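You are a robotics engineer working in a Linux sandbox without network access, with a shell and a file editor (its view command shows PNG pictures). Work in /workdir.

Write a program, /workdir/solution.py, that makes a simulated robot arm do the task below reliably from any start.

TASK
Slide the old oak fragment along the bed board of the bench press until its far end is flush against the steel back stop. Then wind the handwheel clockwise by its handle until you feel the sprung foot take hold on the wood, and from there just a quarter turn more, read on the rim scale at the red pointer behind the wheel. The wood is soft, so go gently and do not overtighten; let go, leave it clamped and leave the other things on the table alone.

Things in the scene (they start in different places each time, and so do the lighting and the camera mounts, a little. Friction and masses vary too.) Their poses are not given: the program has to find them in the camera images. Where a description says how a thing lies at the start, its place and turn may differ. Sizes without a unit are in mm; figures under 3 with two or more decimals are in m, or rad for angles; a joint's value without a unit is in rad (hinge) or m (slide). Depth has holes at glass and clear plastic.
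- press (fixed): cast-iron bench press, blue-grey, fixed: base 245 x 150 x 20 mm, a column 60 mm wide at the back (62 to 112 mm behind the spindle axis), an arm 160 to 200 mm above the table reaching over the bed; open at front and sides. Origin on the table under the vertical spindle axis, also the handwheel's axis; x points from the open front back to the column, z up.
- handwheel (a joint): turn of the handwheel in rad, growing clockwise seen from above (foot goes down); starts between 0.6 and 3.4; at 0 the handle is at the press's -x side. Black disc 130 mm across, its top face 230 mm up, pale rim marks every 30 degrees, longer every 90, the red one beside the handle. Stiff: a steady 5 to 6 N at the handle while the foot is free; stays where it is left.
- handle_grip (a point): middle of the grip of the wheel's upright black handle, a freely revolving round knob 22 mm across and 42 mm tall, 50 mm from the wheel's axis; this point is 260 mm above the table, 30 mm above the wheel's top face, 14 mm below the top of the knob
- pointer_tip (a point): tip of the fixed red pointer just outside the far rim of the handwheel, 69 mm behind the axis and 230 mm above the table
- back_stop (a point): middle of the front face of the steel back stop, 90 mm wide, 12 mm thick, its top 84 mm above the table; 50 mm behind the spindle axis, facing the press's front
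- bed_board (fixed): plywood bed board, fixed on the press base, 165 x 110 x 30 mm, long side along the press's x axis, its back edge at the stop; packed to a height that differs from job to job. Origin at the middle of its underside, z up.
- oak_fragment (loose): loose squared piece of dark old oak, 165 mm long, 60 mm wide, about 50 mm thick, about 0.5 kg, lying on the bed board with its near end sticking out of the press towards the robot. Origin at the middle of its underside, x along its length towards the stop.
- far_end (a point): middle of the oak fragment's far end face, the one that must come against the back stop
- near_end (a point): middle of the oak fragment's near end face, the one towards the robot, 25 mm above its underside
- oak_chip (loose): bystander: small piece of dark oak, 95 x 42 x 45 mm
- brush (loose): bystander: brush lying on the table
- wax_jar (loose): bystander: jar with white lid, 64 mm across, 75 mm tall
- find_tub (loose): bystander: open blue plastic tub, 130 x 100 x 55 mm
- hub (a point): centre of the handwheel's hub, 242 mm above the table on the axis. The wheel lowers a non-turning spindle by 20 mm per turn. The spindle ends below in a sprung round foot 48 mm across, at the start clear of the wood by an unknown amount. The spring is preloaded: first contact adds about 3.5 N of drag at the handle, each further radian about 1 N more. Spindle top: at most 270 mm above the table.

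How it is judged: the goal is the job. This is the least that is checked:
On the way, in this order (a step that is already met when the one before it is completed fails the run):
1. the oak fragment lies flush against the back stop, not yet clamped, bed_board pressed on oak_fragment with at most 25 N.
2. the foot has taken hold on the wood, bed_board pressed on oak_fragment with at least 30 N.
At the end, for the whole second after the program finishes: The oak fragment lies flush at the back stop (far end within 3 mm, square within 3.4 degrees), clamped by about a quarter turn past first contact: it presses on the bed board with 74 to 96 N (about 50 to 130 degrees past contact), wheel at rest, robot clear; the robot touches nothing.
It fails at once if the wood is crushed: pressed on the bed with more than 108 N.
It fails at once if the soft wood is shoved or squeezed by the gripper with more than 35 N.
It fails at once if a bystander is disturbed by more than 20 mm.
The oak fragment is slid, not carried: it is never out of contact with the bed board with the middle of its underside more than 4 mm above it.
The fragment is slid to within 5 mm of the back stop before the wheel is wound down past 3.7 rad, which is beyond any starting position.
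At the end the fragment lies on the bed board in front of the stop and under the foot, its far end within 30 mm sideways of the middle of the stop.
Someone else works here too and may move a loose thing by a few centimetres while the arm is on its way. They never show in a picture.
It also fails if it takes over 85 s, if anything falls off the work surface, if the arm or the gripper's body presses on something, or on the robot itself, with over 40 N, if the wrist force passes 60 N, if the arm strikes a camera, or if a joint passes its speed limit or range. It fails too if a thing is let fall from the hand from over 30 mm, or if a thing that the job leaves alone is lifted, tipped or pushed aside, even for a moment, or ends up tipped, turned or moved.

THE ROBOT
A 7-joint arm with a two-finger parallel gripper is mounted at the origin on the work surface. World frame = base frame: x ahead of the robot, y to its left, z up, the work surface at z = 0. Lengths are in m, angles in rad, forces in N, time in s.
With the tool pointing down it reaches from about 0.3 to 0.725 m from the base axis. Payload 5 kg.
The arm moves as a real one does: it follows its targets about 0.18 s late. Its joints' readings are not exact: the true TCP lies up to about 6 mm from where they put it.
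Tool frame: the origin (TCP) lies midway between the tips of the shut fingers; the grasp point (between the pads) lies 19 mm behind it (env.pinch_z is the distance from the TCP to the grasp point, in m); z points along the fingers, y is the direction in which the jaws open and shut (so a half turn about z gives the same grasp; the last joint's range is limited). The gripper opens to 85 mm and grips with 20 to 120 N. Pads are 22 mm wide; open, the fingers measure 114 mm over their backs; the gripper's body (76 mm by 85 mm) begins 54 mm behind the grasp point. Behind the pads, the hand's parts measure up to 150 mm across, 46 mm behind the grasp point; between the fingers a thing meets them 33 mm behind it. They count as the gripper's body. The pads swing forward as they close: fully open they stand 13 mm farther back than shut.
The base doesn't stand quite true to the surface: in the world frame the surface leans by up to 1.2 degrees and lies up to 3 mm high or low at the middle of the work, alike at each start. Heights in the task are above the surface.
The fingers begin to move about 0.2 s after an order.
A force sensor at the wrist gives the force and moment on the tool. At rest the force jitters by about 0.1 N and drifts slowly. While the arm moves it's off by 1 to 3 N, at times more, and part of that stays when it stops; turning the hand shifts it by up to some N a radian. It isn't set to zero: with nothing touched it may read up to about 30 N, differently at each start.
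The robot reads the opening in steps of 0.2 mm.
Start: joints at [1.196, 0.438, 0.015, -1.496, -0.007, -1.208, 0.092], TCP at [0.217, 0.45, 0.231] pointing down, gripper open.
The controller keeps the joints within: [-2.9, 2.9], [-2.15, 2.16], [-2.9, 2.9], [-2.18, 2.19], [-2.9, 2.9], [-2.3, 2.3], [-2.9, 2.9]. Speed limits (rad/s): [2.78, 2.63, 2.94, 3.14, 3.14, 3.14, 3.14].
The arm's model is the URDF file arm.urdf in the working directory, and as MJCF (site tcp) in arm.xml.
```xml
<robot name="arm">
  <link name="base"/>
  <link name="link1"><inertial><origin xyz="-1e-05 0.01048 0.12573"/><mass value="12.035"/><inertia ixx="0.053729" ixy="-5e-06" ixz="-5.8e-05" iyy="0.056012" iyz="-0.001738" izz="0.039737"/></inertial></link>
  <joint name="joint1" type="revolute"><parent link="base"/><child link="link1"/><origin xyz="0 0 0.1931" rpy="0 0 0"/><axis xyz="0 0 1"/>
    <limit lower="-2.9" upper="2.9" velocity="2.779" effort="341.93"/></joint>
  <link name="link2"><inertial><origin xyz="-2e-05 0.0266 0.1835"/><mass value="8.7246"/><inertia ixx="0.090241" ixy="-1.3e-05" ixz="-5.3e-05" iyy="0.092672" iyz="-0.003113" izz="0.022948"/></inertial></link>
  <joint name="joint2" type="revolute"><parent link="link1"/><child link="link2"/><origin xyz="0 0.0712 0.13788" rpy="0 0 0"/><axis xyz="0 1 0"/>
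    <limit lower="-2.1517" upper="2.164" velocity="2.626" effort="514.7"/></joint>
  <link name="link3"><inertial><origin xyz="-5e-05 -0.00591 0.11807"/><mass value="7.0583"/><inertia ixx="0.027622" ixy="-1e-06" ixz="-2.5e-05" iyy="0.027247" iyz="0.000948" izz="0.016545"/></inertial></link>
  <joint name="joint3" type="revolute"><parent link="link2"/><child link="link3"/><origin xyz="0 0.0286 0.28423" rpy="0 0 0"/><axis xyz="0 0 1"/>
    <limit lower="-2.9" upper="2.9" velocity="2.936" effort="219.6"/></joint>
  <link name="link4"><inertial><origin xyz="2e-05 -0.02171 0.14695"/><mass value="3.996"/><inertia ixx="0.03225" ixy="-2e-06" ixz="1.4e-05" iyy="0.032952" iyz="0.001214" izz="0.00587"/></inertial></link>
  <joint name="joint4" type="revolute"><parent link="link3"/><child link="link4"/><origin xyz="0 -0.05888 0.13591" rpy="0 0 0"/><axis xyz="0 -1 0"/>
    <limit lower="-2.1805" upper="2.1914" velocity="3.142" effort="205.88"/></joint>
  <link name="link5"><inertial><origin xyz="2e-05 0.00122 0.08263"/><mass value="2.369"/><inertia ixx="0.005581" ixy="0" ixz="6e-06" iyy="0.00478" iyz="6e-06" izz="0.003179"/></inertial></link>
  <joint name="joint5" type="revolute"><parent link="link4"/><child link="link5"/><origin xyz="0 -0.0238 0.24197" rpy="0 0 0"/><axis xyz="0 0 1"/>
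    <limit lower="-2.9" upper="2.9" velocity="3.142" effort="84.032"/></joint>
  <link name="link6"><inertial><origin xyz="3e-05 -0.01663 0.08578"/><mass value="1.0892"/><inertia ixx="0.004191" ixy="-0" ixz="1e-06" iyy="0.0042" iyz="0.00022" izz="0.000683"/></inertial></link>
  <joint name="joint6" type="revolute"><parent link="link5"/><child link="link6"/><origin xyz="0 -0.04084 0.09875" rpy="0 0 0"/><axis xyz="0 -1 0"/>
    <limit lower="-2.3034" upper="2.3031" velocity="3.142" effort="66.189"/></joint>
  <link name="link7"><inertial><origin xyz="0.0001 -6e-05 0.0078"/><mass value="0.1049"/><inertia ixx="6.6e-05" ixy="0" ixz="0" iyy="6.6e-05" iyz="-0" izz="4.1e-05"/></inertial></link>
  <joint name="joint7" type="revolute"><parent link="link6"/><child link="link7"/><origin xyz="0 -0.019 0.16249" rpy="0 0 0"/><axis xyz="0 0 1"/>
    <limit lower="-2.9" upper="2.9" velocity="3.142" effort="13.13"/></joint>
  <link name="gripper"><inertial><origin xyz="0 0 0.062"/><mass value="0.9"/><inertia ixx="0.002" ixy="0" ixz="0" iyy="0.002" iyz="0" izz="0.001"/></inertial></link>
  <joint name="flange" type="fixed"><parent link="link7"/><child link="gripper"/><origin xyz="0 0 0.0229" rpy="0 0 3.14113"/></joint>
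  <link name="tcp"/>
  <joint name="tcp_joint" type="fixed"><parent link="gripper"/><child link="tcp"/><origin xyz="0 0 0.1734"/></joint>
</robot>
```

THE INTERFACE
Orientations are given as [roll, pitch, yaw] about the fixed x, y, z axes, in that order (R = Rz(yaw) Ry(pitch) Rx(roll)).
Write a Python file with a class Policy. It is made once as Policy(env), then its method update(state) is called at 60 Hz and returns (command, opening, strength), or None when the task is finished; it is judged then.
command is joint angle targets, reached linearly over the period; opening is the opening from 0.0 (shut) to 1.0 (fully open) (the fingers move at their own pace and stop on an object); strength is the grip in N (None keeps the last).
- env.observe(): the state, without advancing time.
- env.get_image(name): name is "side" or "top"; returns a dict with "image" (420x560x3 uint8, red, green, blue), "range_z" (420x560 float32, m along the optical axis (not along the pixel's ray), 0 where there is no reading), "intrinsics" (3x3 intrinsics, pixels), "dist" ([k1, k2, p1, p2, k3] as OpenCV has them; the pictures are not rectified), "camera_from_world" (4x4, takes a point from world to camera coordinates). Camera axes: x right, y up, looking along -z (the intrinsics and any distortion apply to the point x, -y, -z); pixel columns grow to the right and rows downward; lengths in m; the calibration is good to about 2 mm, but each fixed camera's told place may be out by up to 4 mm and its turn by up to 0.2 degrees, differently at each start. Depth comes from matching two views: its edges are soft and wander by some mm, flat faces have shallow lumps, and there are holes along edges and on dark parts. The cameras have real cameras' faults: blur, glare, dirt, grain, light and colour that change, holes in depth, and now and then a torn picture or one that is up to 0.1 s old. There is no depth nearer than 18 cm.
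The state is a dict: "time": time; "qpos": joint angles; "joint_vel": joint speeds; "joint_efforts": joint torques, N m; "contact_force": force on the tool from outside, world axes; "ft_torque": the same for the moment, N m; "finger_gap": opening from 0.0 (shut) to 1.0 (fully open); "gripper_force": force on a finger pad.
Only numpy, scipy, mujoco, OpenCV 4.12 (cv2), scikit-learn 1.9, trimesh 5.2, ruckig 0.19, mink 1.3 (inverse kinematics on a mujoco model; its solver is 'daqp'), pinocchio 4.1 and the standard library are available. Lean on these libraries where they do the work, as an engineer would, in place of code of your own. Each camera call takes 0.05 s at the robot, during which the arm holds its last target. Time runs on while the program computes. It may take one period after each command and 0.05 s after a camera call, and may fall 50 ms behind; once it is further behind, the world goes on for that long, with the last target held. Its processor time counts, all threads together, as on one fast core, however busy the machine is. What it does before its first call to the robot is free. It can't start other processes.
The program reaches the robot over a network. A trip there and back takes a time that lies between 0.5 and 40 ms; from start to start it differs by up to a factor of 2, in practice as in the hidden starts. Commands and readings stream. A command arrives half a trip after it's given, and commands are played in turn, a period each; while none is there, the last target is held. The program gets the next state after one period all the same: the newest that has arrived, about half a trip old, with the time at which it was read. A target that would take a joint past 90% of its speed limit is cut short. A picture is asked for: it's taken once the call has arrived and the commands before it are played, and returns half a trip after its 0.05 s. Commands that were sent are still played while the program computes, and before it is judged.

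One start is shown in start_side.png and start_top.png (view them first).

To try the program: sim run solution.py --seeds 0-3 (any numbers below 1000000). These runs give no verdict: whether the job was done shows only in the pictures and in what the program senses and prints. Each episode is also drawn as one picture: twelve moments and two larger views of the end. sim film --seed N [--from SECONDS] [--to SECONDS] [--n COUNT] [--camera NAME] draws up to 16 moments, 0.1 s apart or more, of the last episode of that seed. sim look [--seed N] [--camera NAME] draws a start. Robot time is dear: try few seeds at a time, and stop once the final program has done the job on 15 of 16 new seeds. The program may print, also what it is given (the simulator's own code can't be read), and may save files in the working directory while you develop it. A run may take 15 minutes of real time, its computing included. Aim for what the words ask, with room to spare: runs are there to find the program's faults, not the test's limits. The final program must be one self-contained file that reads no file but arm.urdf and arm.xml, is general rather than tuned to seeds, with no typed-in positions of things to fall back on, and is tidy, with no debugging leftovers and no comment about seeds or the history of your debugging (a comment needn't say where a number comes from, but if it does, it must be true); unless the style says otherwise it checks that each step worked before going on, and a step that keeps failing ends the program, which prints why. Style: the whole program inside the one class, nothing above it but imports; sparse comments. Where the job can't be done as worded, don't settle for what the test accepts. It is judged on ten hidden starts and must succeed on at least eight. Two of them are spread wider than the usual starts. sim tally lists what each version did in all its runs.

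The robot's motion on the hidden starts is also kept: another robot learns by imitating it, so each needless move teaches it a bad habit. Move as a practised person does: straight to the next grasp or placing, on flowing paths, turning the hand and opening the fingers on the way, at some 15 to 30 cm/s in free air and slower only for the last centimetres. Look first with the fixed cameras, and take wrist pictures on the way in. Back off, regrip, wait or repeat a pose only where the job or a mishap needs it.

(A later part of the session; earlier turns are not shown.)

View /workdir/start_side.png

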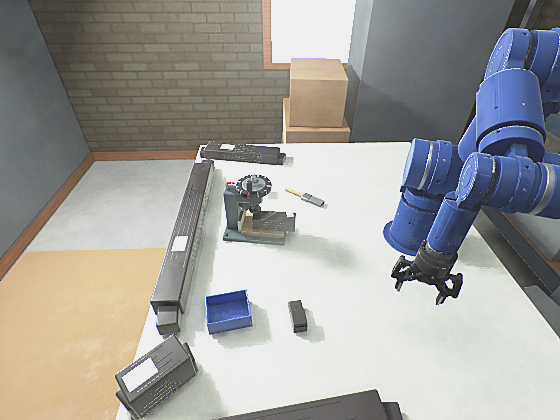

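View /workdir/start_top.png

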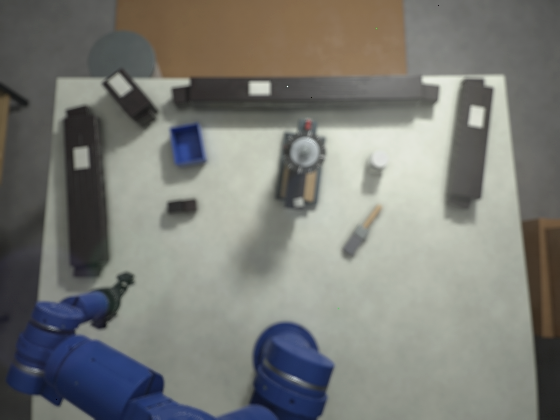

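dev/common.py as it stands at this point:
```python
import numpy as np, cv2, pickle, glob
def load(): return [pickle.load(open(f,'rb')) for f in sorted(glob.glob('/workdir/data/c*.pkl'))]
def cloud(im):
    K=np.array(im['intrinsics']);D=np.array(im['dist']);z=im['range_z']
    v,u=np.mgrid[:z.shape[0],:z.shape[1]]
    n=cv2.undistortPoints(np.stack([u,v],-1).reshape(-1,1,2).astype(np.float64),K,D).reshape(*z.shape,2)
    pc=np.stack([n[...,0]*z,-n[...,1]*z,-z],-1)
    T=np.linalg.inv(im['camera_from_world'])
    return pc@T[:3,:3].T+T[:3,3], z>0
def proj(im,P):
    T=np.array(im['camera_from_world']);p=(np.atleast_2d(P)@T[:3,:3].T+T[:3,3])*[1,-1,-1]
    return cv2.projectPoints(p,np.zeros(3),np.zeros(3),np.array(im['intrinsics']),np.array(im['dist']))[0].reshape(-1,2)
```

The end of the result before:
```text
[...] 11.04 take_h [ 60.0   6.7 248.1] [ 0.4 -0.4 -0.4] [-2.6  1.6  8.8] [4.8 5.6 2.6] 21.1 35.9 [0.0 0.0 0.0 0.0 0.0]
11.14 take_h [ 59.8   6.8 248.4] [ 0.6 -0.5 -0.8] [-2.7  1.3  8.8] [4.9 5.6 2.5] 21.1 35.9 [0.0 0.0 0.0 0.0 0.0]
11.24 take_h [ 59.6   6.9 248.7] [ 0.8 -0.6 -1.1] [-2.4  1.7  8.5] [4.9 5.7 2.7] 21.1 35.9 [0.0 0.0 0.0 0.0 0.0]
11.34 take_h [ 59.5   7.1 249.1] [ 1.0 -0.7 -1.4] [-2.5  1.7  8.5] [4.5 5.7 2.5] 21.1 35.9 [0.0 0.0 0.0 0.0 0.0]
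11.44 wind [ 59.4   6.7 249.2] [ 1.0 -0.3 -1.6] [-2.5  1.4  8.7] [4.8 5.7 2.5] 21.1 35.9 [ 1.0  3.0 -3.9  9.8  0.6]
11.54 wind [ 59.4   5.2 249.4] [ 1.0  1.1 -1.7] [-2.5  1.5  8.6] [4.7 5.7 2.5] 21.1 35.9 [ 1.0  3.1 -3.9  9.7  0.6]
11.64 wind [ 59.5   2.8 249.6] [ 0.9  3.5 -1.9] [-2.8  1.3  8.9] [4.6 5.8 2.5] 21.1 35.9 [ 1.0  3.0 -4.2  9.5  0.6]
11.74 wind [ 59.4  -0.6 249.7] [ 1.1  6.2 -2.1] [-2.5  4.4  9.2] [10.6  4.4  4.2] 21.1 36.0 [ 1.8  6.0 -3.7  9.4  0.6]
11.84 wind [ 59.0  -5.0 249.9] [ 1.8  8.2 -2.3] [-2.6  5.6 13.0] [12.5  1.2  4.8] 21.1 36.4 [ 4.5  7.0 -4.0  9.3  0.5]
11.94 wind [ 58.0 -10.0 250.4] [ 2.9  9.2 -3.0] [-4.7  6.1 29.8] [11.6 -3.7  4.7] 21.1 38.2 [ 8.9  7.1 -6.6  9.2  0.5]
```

```bash
cd /workdir; python dev/dump.py 378621 11.6 20 1;python dev/dump.py 491862 3.5 8.3 8; python dev/dump.py 491862 10.3 20 4; cat > dev/dj.py <<'E'
import pickle,sys,numpy as np
np.set_printoptions(precision=1,suppress=True,linewidth=220,floatmode='fixed')
L=pickle.load(open('logs/%s.pkl'%sys.argv[1],'rb'))['log']
a,b,k=float(sys.argv[2]),float(sys.argv[3]),int(sys.argv[4])
L=[l for l in L if a<=l['time']<=b][::k]
for l in L:
    print('%.2f'%l['time'],(l['cmd']-L[0]['cmd'])*1e3,(l['qpos']-L[0]['cmd'])*1e3,l['joint_efforts'])
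E
python dev/dj.py 378621 10.2 13 5
cat > dev/zoom.py <<'E'
from common import *
import sys
T=[]
for t in sys.argv[1:]:
    d=pickle.load(open('logs/%s.pkl'%t,'rb'))
    S=[s[2] for s in d['shots'] if s[0]=='side'];S=[S[0],S[-2],S[-1],d['end'][0][1]]
    row=[]
    for im in S:
        u,v=proj(im,d['origin']+[-.03,0,.17])[0].astype(int);r=60
        row.append(cv2.resize(im['image'][v-r:v+r,u-r:u+r,::-1],None,fx=4,fy=4,interpolation=cv2.INTER_CUBIC))
    T.append(np.hstack(row))
cv2.imwrite('/tmp/a.png',np.vstack(T))
E
python dev/zoom.py 378621 491862
```

View /tmp/a.png

```text
11.61 wind [ 59.5   3.7 249.5] [ 1.0  2.6 -1.9] [-2.6  1.4  8.7] [4.6 5.8 2.5] 21.1 35.9 [ 1.0  3.0 -4.0  9.6  0.6]
11.62 wind [ 59.5   3.3 249.5] [ 1.0  3.1 -1.9] [-2.6  1.5  8.9] [4.6 5.7 2.5] 21.1 35.9 [ 1.0  3.1 -4.0  9.6  0.6]
11.64 wind [ 59.5   2.8 249.6] [ 0.9  3.5 -1.9] [-2.8  1.3  8.9] [4.6 5.8 2.5] 21.1 35.9 [ 1.0  3.0 -4.2  9.5  0.6]
11.66 wind [ 59.5   2.3 249.6] [ 1.0  4.0 -1.9] [-2.6  1.9  9.0] [5.4 5.8 2.7] 21.1 35.9 [ 1.0  3.6 -4.0  9.5  0.6]
11.68 wind [ 59.5   1.8 249.6] [ 1.0  4.5 -2.0] [-3.1  3.7  9.1] [9.4 5.3 3.9] 21.1 36.0 [ 1.0  5.3 -4.2  9.5  0.6]
11.69 wind [ 59.4   1.2 249.7] [ 1.0  5.0 -2.0] [-3.6  5.7  9.6] [12.7  5.1  4.8] 21.1 36.0 [ 1.1  7.5 -4.6  9.5  0.6]
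11.71 wind [ 59.4   0.6 249.7] [ 1.0  5.4 -2.0] [-3.4  5.6  9.6] [12.4  4.7  4.6] 21.1 36.0 [ 1.3  7.3 -4.3  9.5  0.6]
11.72 wind [ 59.4   0.0 249.7] [ 1.1  5.8 -2.1] [-2.8  4.6  9.5] [10.8  4.6  4.2] 21.1 36.0 [ 1.5  6.2 -4.0  9.4  0.6]
11.74 wind [ 59.4  -0.6 249.7] [ 1.1  6.2 -2.1] [-2.5  4.4  9.2] [10.6  4.4  4.2] 21.1 36.0 [ 1.8  6.0 -3.7  9.4  0.6]
11.76 wind [ 59.3  -1.3 249.8] [ 1.2  6.6 -2.1] [-2.8  5.6  9.5] [12.1  4.2  4.6] 21.1 36.0 [ 2.1  7.2 -3.9  9.4  0.5]
11.78 wind [ 59.3  -2.0 249.8] [ 1.3  7.0 -2.2] [-2.6  5.7  9.7] [12.5  4.0  4.8] 21.1 36.1 [ 2.5  7.3 -3.8  9.4  0.5]
11.79 wind [ 59.2  -2.7 249.8] [ 1.4  7.3 -2.2] [-2.5  5.2  9.2] [11.5  3.7  4.5] 21.1 36.1 [ 2.9  6.7 -3.7  9.4  0.5]
11.81 wind [ 59.2  -3.5 249.9] [ 1.5  7.6 -2.2] [-2.8  5.0  9.7] [11.6  4.0  4.4] 21.1 36.1 [ 3.4  6.5 -4.1  9.3  0.5]
11.82 wind [ 59.1  -4.2 249.9] [ 1.7  7.9 -2.3] [-3.0  5.5 10.8] [12.4  3.6  4.5] 21.1 36.1 [ 4.0  7.0 -4.3  9.3  0.5]
11.84 wind [ 59.0  -5.0 249.9] [ 1.8  8.2 -2.3] [-2.6  5.6 13.0] [12.5  1.2  4.8] 21.1 36.4 [ 4.5  7.0 -4.0  9.3  0.5]
11.86 wind [ 58.8  -5.9 250.0] [ 1.9  8.4 -2.4] [-2.0  5.6 16.3] [11.5 -1.7  4.7] 21.1 36.7 [ 5.2  7.0 -3.4  9.3  0.5]
11.88 wind [ 58.7  -6.7 250.1] [ 2.1  8.6 -2.5] [-1.6  5.1 18.9] [10.6 -3.9  4.7] 21.1 37.0 [ 5.9  6.3 -3.2  9.3  0.5]
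11.89 wind [ 58.6  -7.5 250.1] [ 2.3  8.8 -2.6] [-1.0  5.3 21.5] [10.8 -5.2  4.8] 21.1 37.3 [ 6.6  6.5 -2.7  9.2  0.5]
11.91 wind [ 58.4  -8.3 250.2] [ 2.5  9.0 -2.7] [-2.2  5.8 24.8] [11.2 -5.4  5.0] 21.1 37.6 [ 7.3  7.0 -3.9  9.2  0.5]
11.93 wind [ 58.2  -9.2 250.3] [ 2.7  9.1 -2.8] [-3.4  5.5 27.1] [11.5 -4.8  4.8] 21.1 37.9 [ 8.1  6.7 -5.2  9.2  0.5]
11.94 wind [ 58.0 -10.0 250.4] [ 2.9  9.2 -3.0] [-4.7  6.1 29.8] [11.6 -3.7  4.7] 21.1 38.2 [ 8.9  7.1 -6.6  9.2  0.5]
11.96 wind [ 57.8 -10.8 250.5] [ 3.2  9.2 -3.1] [-6.2  6.0 33.3] [12.4 -2.9  4.8] 21.1 38.7 [ 9.8  6.9 -8.2  9.1  0.5]
3.51 approa [-169.0   -9.3   65.3] [-17.9   1.7   1.9] [-2.2  0.2 -0.8] [ 0.0  1.1 -0.1] 28.0 0.0 [0.0 0.0 0.0 0.0 0.0]
3.64 slide_ [-165.0   -9.3   65.3] [-9.4  0.0 -1.0] [-0.1 -0.1 -1.0] [ 0.3  0.8 -0.4] 28.0 0.0 [0.0 0.0 0.0 0.0 0.0]
3.77 slide_ [-161.0   -9.2   65.3] [-5.6 -1.4  0.5] [-0.8  0.3  0.0] [ 0.3  1.1 -0.3] 28.0 0.0 [0.0 0.0 0.0 0.0 0.0]
3.91 slide_ [-157.0   -9.2   65.3] [-4.6 -2.1  1.3] [-1.5  0.1  0.2] [ 0.2  1.1 -0.4] 28.0 0.0 [0.0 0.0 0.0 0.0 0.0]
4.04 slide_ [-153.0   -9.1   65.3] [-5.3 -0.9  0.6] [-1.1  0.5  0.0] [ 0.3  1.1 -0.3] 28.0 0.0 [0.0 0.0 0.0 0.0 0.0]
4.17 slide_ [-149.0   -8.9   65.3] [-5.8 -0.1 -0.0] [-1.0 -0.0 -0.1] [ 0.2  1.2 -0.1] 28.0 0.0 [0.0 0.0 0.0 0.0 0.0]
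4.31 slide_ [-145.0   -8.4   65.3] [-6.0 -0.4 -0.0] [-3.6 -0.4  0.5] [-1.2  6.7  0.2] 28.0 1.7 [0.0 0.0 0.0 0.0 0.0]
4.44 slide_ [-141.4   -8.0   65.3] [-6.3 -0.3 -0.2] [-5.4  0.6  3.2] [0.6 8.4 0.9] 28.0 2.1 [0.0 0.0 0.0 0.0 0.0]
4.58 slide_ [-138.7   -7.6   65.3] [-4.7 -0.2 -0.1] [-3.7  0.3  1.4] [0.0 7.0 0.3] 28.0 1.7 [0.0 0.0 0.0 0.0 0.0]
4.71 slide_ [-136.6   -7.4   65.3] [-3.6  0.0 -0.2] [-4.8 -0.5  2.0] [-0.6  7.6 -0.1] 28.0 1.9 [0.0 0.0 0.0 0.0 0.0]
4.84 slide_ [-135.1   -7.3   65.3] [-2.7  0.2 -0.1] [-4.3  0.1  1.2] [-0.7  7.0 -0.5] 28.0 1.7 [0.0 0.0 0.0 0.0 0.0]
4.97 slide_ [-133.9   -7.2   65.3] [-2.0  0.3 -0.1] [-4.2 -0.2  0.5] [-0.8  6.6 -0.4] 28.0 1.5 [0.0 0.0 0.0 0.0 0.0]
5.11 slide_ [-132.9   -7.1   65.3] [-1.5  0.4 -0.1] [-4.0 -0.2  0.6] [-0.9  6.6 -0.5] 28.0 1.5 [0.0 0.0 0.0 0.0 0.0]
5.24 slide_ [-132.1   -7.1   65.3] [-1.1  0.5 -0.1] [-4.2  0.2  0.2] [-1.0  6.4 -0.6] 28.0 1.5 [0.0 0.0 0.0 0.0 0.0]
5.38 slide_ [-131.3   -7.1   65.3] [-1.1  0.6 -0.1] [-4.1 -0.1 -0.2] [-0.9  6.3 -0.5] 28.0 1.5 [0.0 0.0 0.0 0.0 0.0]
5.51 slide_ [-130.5   -7.1   65.3] [-1.0  0.6 -0.1] [-3.8 -0.1  0.1] [-1.0  6.5 -0.5] 28.0 1.4 [0.0 0.0 0.0 0.0 0.0]
5.64 slide_ [-129.7   -7.0   65.3] [-1.0  0.7 -0.1] [-3.8  0.0  0.0] [-0.9  6.5 -0.4] 28.0 1.5 [0.0 0.0 0.0 0.0 0.0]
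5.78 slide_ [-128.9   -7.0   65.3] [-1.0  0.7 -0.1] [-4.3  0.3  0.4] [-0.7  6.5 -0.6] 28.0 1.5 [0.0 0.0 0.0 0.0 0.0]
5.91 slide_ [-128.1   -7.0   65.3] [-1.0  0.7 -0.1] [-4.2  0.2  0.2] [-0.7  6.6 -0.6] 28.0 1.5 [0.0 0.0 0.0 0.0 0.0]
6.04 slide_ [-127.3   -7.0   65.3] [-1.0  0.7 -0.1] [-4.2 -0.1  0.6] [-0.9  6.7 -0.6] 28.0 1.5 [0.0 0.0 0.0 0.0 0.0]
6.17 slide_ [-126.5   -7.0   65.3] [-1.0  0.7 -0.1] [-4.4  0.1  0.5] [-0.5  6.7 -0.5] 28.0 1.6 [0.0 0.0 0.0 0.0 0.0]
6.31 slide_ [-125.7   -7.0   65.3] [-1.0  0.7 -0.1] [-4.2 -0.1  0.8] [-0.9  6.9 -0.5] 28.0 1.6 [0.0 0.0 0.0 0.0 0.0]
6.44 slide_ [-124.9   -7.0   65.3] [-1.0  0.7 -0.1] [-4.2  0.2  0.6] [-0.9  6.8 -0.5] 28.0 1.6 [0.0 0.0 0.0 0.0 0.0]
6.58 slide_ [-124.1   -7.0   65.3] [-1.0  0.7 -0.1] [-4.6  0.3  0.9] [-0.6  6.9 -0.6] 28.0 1.6 [0.0 0.0 0.0 0.0 0.0]
6.71 slide_ [-123.3   -7.0   65.3] [-1.0  0.5 -0.1] [-3.9  0.7  0.5] [ 0.8  5.9 -0.3] 28.0 1.3 [0.0 0.0 0.0 0.0 0.0]
6.84 slide_ [-122.5   -7.0   65.3] [-1.3 -0.2  0.0] [-3.9  0.8 -0.3] [0.4 6.2 0.2] 28.0 1.3 [0.0 0.0 0.0 0.0 0.0]
6.97 slide_ [-121.7   -7.0   65.3] [-1.4 -0.2 -0.0] [-4.5  0.6  0.6] [-0.0  6.9  0.1] 28.0 1.6 [0.0 0.0 0.0 0.0 0.0]
7.11 slide_ [-120.9   -7.0   65.3] [-1.3 -0.2  0.0] [-3.8  0.7  0.2] [-0.1  6.5 -0.1] 28.0 1.4 [0.0 0.0 0.0 0.0 0.0]
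7.24 slide_ [-120.1   -7.0   65.3] [-1.3 -0.2  0.0] [-3.9  0.2 -0.2] [-0.3  6.8 -0.1] 28.0 1.5 [0.0 0.0 0.0 0.0 0.0]
7.38 slide_ [-119.3   -7.0   65.3] [-1.3 -0.3  0.0] [-3.8  0.7 -0.3] [0.4 6.0 0.0] 28.0 1.3 [0.0 0.0 0.0 0.0 0.0]
7.51 slide_ [-118.5   -7.0   65.3] [-1.3 -0.4  0.0] [-4.1  0.1 -0.2] [-0.5  6.1 -0.2] 28.0 1.3 [0.0 0.0 0.0 0.0 0.0]
7.64 slide_ [-117.7   -7.0   65.3] [-1.5 -0.3  0.0] [-5.7 -0.2  0.5] [-1.8  9.3 -0.2] 28.0 2.2 [0.0 0.0 0.0 0.0 0.0]
7.78 slide_ [-116.9   -7.0   65.3] [-2.2 -0.3 -0.1] [-9.3 -0.6  4.7] [-3.8 14.9 -0.3] 28.0 4.2 [0.0 0.0 0.0 0.0 0.0]
7.99 take_h [-117.9   -7.0   65.5] [-1.1 -0.3 -0.5] [-14.9  -1.1  11.4] [-6.4 23.1 -0.6] 28.0 7.0 [0.0 0.0 0.0 0.0 0.0]
8.12 take_h [-125.7   -7.0   69.1] [ 6.7 -0.3 -4.1] [-15.0  -1.2  11.7] [-6.4 23.5 -0.3] 28.0 7.1 [0.0 0.0 0.0 0.0 0.0]
8.26 take_h [-136.0   -7.0   85.1] [ 15.2   0.1 -20.4] [-0.4 -0.5 -0.3] [ 0.1  0.3 -0.2] 28.0 0.0 [0.0 0.0 0.0 0.0 0.0]
10.31 take_h [  5.2  45.5 247.3] [-0.4 -1.2  3.7] [-1.4  0.8 -0.2] [2.2 1.9 0.1] 52.0 0.0 [0.0 0.0 0.0 0.0 0.0]
10.38 take_h [  5.2  45.5 247.3] [-0.2 -1.3  2.8] [-1.4  1.0 -0.1] [ 2.3  2.0 -0.1] 52.0 0.0 [0.0 0.0 0.0 0.0 0.0]
10.44 take_h [  5.2  45.5 247.3] [-0.2 -1.4  2.1] [-1.4  0.8  0.3] [2.2 1.9 0.2] 52.0 0.0 [0.0 0.0 0.0 0.0 0.0]
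10.51 take_h [  5.2  45.5 247.3] [-0.3 -1.4  1.7] [-1.2  0.8 -0.0] [ 2.2  2.0 -0.0] 52.0 0.0 [0.0 0.0 0.0 0.0 0.0]
10.57 take_h [  5.2  45.5 247.3] [-0.3 -1.5  1.4] [-1.7  0.9 -0.1] [2.3 2.0 0.1] 52.0 0.0 [0.0 0.0 0.0 0.0 0.0]
10.64 take_h [  5.2  45.5 247.3] [-0.4 -1.6  1.2] [-1.5  0.6 -0.2] [2.3 1.9 0.2] 44.9 0.0 [0.0 0.0 0.0 0.0 0.0]
10.71 take_h [  5.2  45.5 247.3] [-0.4 -1.3  1.0] [-1.4  0.8 -0.0] [2.3 2.0 0.0] 35.2 0.0 [0.0 0.0 0.0 0.0 0.0]
10.78 take_h [  5.2  45.5 247.3] [-0.1 -0.4  0.7] [-1.4  2.3  1.9] [ 6.7 -2.4  1.6] 25.0 2.3 [0.0 0.0 0.0 0.0 0.0]
10.84 take_h [  5.1  45.7 247.8] [1.2 0.6 0.4] [-7.7  0.9 19.1] [-7.6  4.0 -2.3] 21.1 36.6 [0.0 0.0 0.0 0.0 0.0]
10.91 take_h [  5.0  45.7 248.2] [1.4 0.4 0.0] [-7.0  4.1 15.1] [ 0.8  6.4 -1.0] 21.1 36.3 [0.0 0.0 0.0 0.0 0.0]
10.97 take_h [  4.8  45.8 248.6] [ 1.6  0.4 -0.4] [-7.1  3.7 15.3] [ 0.0  6.3 -1.3] 21.1 36.3 [0.0 0.0 0.0 0.0 0.0]
11.04 take_h [  4.7  45.9 249.0] [ 1.7  0.3 -0.8] [-7.3  3.6 14.9] [ 0.1  6.3 -1.4] 21.1 36.3 [0.0 0.0 0.0 0.0 0.0]
11.11 take_h [  4.5  46.0 249.4] [ 1.9  0.2 -1.2] [-7.0  4.0 15.2] [ 0.1  6.3 -1.1] 21.1 36.3 [0.0 0.0 0.0 0.0 0.0]
11.18 take_h [  4.4  46.1 249.8] [ 2.0  0.1 -1.6] [-7.1  3.8 15.0] [ 0.4  6.2 -1.2] 21.1 36.3 [0.0 0.0 0.0 0.0 0.0]
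11.24 take_h [  4.2  46.1 250.2] [ 2.2  0.1 -2.0] [-7.2  4.0 14.7] [ 0.3  6.2 -1.3] 21.1 36.3 [0.0 0.0 0.0 0.0 0.0]
11.31 take_h [  4.1  46.2 250.6] [ 2.3 -0.0 -2.4] [-7.2  3.8 15.0] [ 0.4  6.5 -1.3] 21.1 36.3 [0.0 0.0 0.0 0.0 0.0]
11.38 wind [  4.1  46.3 250.9] [ 2.3 -0.1 -2.7] [-6.8  3.8 15.1] [ 0.2  6.3 -1.1] 21.1 36.3 [ 2.8  5.3  2.9  7.2 -3.6]
11.44 wind [  4.6  46.4 251.1] [ 1.8 -0.2 -2.9] [-7.1  3.6 15.1] [ 0.2  6.3 -1.3] 21.1 36.3 [ 2.8  5.6  2.8  7.2 -3.6]
11.51 wind [  5.5  46.5 251.3] [ 0.9 -0.3 -3.1] [-7.1  3.8 15.0] [ 0.2  6.0 -1.2] 21.1 36.3 [ 2.8  5.6  2.9  7.2 -3.5]
11.57 wind [  6.9  46.6 251.5] [-0.5 -0.4 -3.3] [-7.1  3.7 15.0] [ 0.2  6.3 -1.2] 21.1 36.3 [ 2.8  5.6  2.8  7.2 -3.5]
11.64 wind [  8.7  46.6 251.7] [-2.4 -0.4 -3.5] [-1.7  4.3 13.2] [ 4.2 -2.3  1.2] 21.1 36.0 [ 2.6  0.2  3.4  7.2 -3.4]
11.71 wind [ 11.0  46.5 251.7] [-4.8 -0.3 -3.2] [  3.3   1.9 -14.8] [11.3  1.0  2.6] 21.1 33.1 [ 2.5 -4.7  0.9  7.2 -3.3]
11.78 wind [ 13.7  46.1 251.4] [-7.5  0.2 -2.8] [  3.2  -6.4 -23.8] [-0.5  1.3 -0.7] 21.1 31.8 [ 2.5 -4.6 -7.4  7.2 -3.4]
11.84 wind [ 16.8  45.5 251.1] [-10.3   0.8  -2.7] [-10.3  -2.4 -10.7] [-1.2 18.7 -4.6] 21.1 33.6 [ 2.9  8.8 -3.2  7.2 -3.5]
11.91 wind [ 20.1  44.7 251.0] [-11.4   1.6  -2.5] [ -8.3  -1.0 -15.0] [ 2.3 18.0 -3.7] 21.1 33.1 [ 5.4  6.7 -2.1  7.2 -3.6]
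11.97 wind [ 23.3  43.7 250.8] [-11.8   2.6  -2.4] [ -9.0  -0.6 -11.8] [ 3.4 18.1 -3.5] 21.1 33.6 [ 8.5  7.4 -2.2  7.2 -3.6]
12.04 wind [ 26.4  42.5 250.6] [-11.7   3.5  -2.2] [ -7.7   1.2 -11.8] [ 6.0 17.7 -2.8] 21.1 33.6 [12.3  6.2 -0.7  7.2 -3.6]
12.11 wind [ 29.4  41.1 250.5] [-11.3   4.4  -2.1] [-8.6  1.7 -9.2] [ 5.5 17.0 -2.8] 21.1 33.8 [16.2  7.1 -0.8  7.1 -3.7]
12.18 wind [ 32.3  39.5 250.4] [-10.7   5.2  -2.0] [-8.7  1.6 -6.3] [ 4.1 15.8 -2.7] 21.1 34.0 [20.3  7.1 -1.4  7.1 -3.7]
12.24 wind [ 35.2  37.7 250.3] [-10.2   6.0  -1.9] [-7.9  3.4 -5.3] [ 7.4 15.4 -1.9] 21.1 34.1 [24.2  6.9  0.1  7.1 -3.7]
12.31 wind [ 37.9  35.8 250.3] [-9.7  6.7 -1.9] [-7.3  4.2 -4.8] [ 8.4 14.8 -1.7] 21.1 34.3 [28.1  6.7  0.6  7.1 -3.7]
12.38 wind [ 40.4  33.7 250.2] [-9.2  7.4 -1.8] [-7.4  4.2 -4.2] [ 8.8 14.3 -1.1] 21.1 34.4 [31.9  6.8  0.0  7.2 -3.7]
12.44 wind [ 42.8  31.4 250.2] [-8.7  8.1 -1.8] [-6.9  4.5 -3.1] [ 9.1 13.8 -0.9] 21.1 34.5 [35.7  6.5  0.2  7.2 -3.7]
12.51 wind [ 45.1  28.9 250.1] [-8.1  8.7 -1.7] [-7.0  5.5 -2.1] [ 9.7 13.2 -0.8] 21.1 34.5 [39.5  7.2  0.4  7.2 -3.7]
12.57 wind [ 47.2  26.3 250.1] [-7.4  9.4 -1.7] [-6.3  5.7 -1.9] [10.3 12.7 -0.3] 21.1 34.6 [43.3  6.8  0.6  7.2 -3.7]
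12.64 wind [ 49.1  23.6 250.1] [-6.8  9.9 -1.7] [-6.1  6.0 -1.8] [10.8 12.0 -0.2] 21.1 34.6 [47.0  6.9  0.5  7.2 -3.6]
12.71 wind [ 50.8  20.7 250.1] [-6.1 10.5 -1.7] [-5.8  6.0 -1.0] [11.6 11.5  0.1] 21.1 34.6 [50.8  6.6  0.3  7.2 -3.6]
12.78 wind [ 52.4  17.8 250.0] [-5.4 11.0 -1.6] [-5.4  6.5 -1.3] [12.2 10.8  0.6] 21.1 34.6 [54.5  6.8  0.5  7.2 -3.6]
12.84 wind [ 53.7  14.7 250.0] [-4.7 11.4 -1.6] [-4.4  7.1 -1.4] [12.9 10.0  0.7] 21.1 34.7 [58.2  6.7  1.2  7.2 -3.6]
12.91 wind [ 54.8  11.6 250.0] [-3.9 11.8 -1.6] [-3.9  7.1 -1.3] [13.2  9.2  0.9] 21.1 34.7 [61.9  6.6  1.2  7.2 -3.6]
12.97 wind [ 55.8   8.4 250.0] [-3.2 12.2 -1.6] [-3.4  7.2 -0.9] [13.6  8.4  1.2] 21.1 34.7 [65.5  6.5  1.2  7.2 -3.6]
13.04 wind [ 56.5   5.2 250.0] [-2.4 12.5 -1.6] [-3.4  7.7 -0.6] [14.4  7.5  1.7] 21.1 34.7 [69.2  6.9  1.0  7.2 -3.6]
13.11 wind [ 57.0   1.9 250.0] [-1.5 12.9 -1.5] [-2.6  8.3 -0.5] [14.6  6.7  1.8] 21.1 34.7 [72.8  7.3  1.5  7.3 -3.6]
13.18 wind [ 57.3  -1.4 250.0] [-0.7 13.1 -1.5] [-2.0  8.2 -0.5] [14.8  5.7  2.1] 21.1 34.7 [76.4  7.1  1.7  7.3 -3.6]
13.24 wind [ 57.3  -4.8 250.0] [ 0.1 13.4 -1.5] [-1.0  7.8 -0.5] [15.2  4.7  2.7] 21.1 34.7 [80.0  6.6  2.1  7.3 -3.6]
13.31 wind [ 57.2  -8.1 250.0] [ 1.0 13.5 -1.5] [ 0.0  8.1 -0.7] [15.6  3.1  3.1] 21.1 34.7 [83.6  6.8  2.8  7.4 -3.5]
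13.38 wind [ 56.9 -11.4 250.0] [ 1.8 13.7 -1.5] [ 3.2  8.7 -1.4] [17.8 -2.6  4.5] 21.1 34.6 [87.1  7.2  5.5  7.4 -3.5]
13.44 wind [ 56.4 -14.6 249.9] [ 2.4 13.9 -1.4] [ 8.8  8.0 -4.1] [ 21.5 -12.4   7.4] 21.1 34.2 [90.5  6.6 10.6  7.6 -3.5]
13.51 wind [ 55.9 -17.8 249.8] [ 2.9 14.1 -1.3] [17.9  8.1 -7.2] [ 25.4 -26.5  10.7] 21.1 33.7 [93.9  7.3 19.4  7.9 -3.5]
13.57 wind [ 55.3 -21.0 249.7] [ 3.2 14.2 -1.1] [ 26.7   6.3 -11.2] [ 27.6 -41.0  13.8] 21.1 33.4 [97.4  7.2 27.7  8.3 -3.5]
13.64 wind [ 54.5 -24.2 249.6] [ 3.8 14.1 -1.0] [23.1  5.2 -9.3] [ 22.8 -35.2  11.7] 21.1 33.7 [101.1   7.4  23.8   8.8  -3.6]
13.71 wind [ 53.5 -27.2 249.5] [ 4.5 13.7 -0.9] [18.2  4.1 -6.2] [ 18.5 -29.2   9.6] 21.1 33.9 [105.1   7.1  18.6   9.3  -3.6]
13.78 wind [ 52.1 -30.2 249.5] [ 5.3 13.2 -1.0] [11.1  4.6  0.1] [ 14.4 -18.9   6.5] 21.1 34.6 [109.2   6.9  11.1   9.6  -3.7]
13.84 wind [ 50.3 -33.0 249.5] [ 6.2 12.6 -1.1] [0.2 7.2 8.9] [11.7 -3.5  2.9] 21.1 35.8 [113.2   6.5  -0.5   9.7  -3.8]
10.21 [0.0 0.0 0.0 0.0 0.0 0.0 0.0] [  1.0  -7.6   2.4   6.7   3.3 -12.6  -1.7] [-15.0 -32.1 -16.9  12.4  -5.7   5.9   0.9]
10.29 [ 0.1  0.0 -0.1  0.0  0.1 -0.0 -0.0] [ 1.0 -4.7  2.4  3.7  2.3 -6.5 -1.1] [-16.5 -34.2 -19.7   9.8  -5.7   5.9   0.8]
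10.38 [ 0.1  0.1 -0.2  0.1  0.2 -0.0 -0.1] [ 1.0 -2.7  2.4  2.4  1.6 -3.5 -0.7] [-17.9 -34.1 -22.5   8.6  -5.7   5.9   0.8]
10.46 [ 0.1  0.1 -0.3  0.1  0.2 -0.0 -0.1] [ 1.0 -1.6  2.4  1.6  1.2 -2.0 -0.5] [-19.3 -32.6 -25.4   8.5  -5.7   6.0   0.9]
10.54 [ 0.2  0.1 -0.3  0.1  0.2 -0.0 -0.1] [ 1.0 -1.0  1.5  1.0  0.9 -1.2 -0.4] [-20.6 -31.3 -22.1   8.5  -5.7   6.0   0.9]
10.62 [ 0.2  0.1 -0.4  0.1  0.3 -0.0 -0.1] [ 1.0 -0.7  0.0  0.7  0.7 -0.8 -0.3] [-21.9 -30.5 -19.7   8.3  -5.7   6.0   0.9]
10.71 [ 0.2  0.1 -0.4  0.1  0.3 -0.0 -0.2] [ 0.8 -0.5 -0.5  0.5  0.6 -0.5 -0.3] [-19.9 -30.2 -20.2   8.3  -5.7   6.0   0.9]
10.79 [ 0.2  0.1 -0.4  0.1  0.3  0.0 -0.2] [ 0.2 -0.3 -0.5  0.4  0.6 -0.3 -0.3] [-16.9 -30.4 -20.4   8.3  -5.8   6.0   0.9]
10.88 [ 0.4 -0.3 -0.5  0.1  0.3 -0.4 -0.1] [-0.0 -0.3 -0.5  0.4  0.6 -0.3 -0.2] [-18.2 -29.2 -20.5   8.0  -5.9   6.1   0.9]
10.96 [ 0.6 -0.8 -0.5  0.0  0.3 -0.8  0.1] [-0.0 -0.3 -0.5  0.4  0.6 -0.3 -0.2] [-17.6 -31.0 -20.7   7.9  -5.9   6.0   0.9]
11.04 [ 0.8 -1.3 -0.5 -0.0  0.3 -1.3  0.3] [-0.0 -0.3 -0.5  0.4  0.6 -0.3 -0.3] [-16.7 -33.8 -20.7   7.9  -5.9   5.7   0.9]
11.12 [ 1.0 -1.7 -0.5 -0.0  0.2 -1.7  0.5] [-0.0 -0.3 -0.5  0.4  0.6 -0.3 -0.2] [-15.7 -37.0 -20.8   7.8  -5.9   5.3   0.9]
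11.21 [ 1.3 -2.2 -0.6 -0.1  0.2 -2.2  0.6] [-0.1 -0.3 -0.5  0.4  0.6 -0.3 -0.2] [-14.7 -40.4 -20.9   7.7  -5.9   4.9   1.0]
11.29 [ 1.5 -2.7 -0.6 -0.1  0.2 -2.6  0.8] [-0.0 -0.3 -0.5  0.4  0.6 -0.3 -0.2] [-13.7 -43.8 -21.0   7.6  -6.0   4.5   1.1]
11.38 [ 1.6 -3.1 -0.6 -0.2  0.2 -3.0  0.9] [-0.0 -0.3 -0.5  0.4  0.6 -0.3  0.6] [-12.7 -47.3 -21.0   7.4  -6.0   4.1   0.8]
11.46 [ 0.7 -3.5 -0.6 -0.3  0.5 -3.1 -0.1] [-0.0 -0.3 -0.5  0.4  0.6 -0.3  0.6] [-12.2 -50.6 -21.0   7.3  -6.0   3.7   0.9]
11.54 [-1.4 -3.9 -0.5 -0.5  1.2 -3.2 -2.5] [-0.0 -0.3 -0.5  0.4  0.6 -0.3  0.6] [-15.1 -53.4 -21.0   7.0  -5.9   3.5   0.8]
11.62 [-4.6 -4.5 -0.5 -1.0  2.2 -3.1 -6.1] [-0.1 -0.3 -0.5  0.4  0.6 -0.3  0.6] [-23.0 -56.5 -21.0   6.5  -5.5   3.3   0.4]
11.71 [ -9.0  -5.6  -0.5  -2.2   3.7  -2.7 -10.9] [-0.5 -0.3 -0.4  0.4  0.7 -0.3  0.6] [-28.2 -60.7 -20.9   5.5  -4.6   3.2  -0.5]
11.79 [-14.4  -7.3  -0.5  -4.3   5.5  -1.8 -16.9] [-2.6 -0.3 -0.4  0.4  0.7 -0.3 -1.2] [-28.7 -67.2 -20.8   3.4  -3.4   3.4  -0.9]
11.88 [-20.7  -9.9  -0.5  -7.9   7.7  -0.4 -24.1] [-6.3 -0.4 -0.4  0.0  0.6 -0.2 -5.5] [-28.1 -77.6 -20.8   1.8  -1.7   3.8  -0.9]
11.96 [-27.1 -13.7  -0.6 -12.7  10.0   1.1 -31.3] [-11.2  -0.5  -0.5  -0.4   0.6  -0.2 -11.0] [-27.8 -93.8 -20.9  -3.8   0.4   4.6  -0.9]
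```

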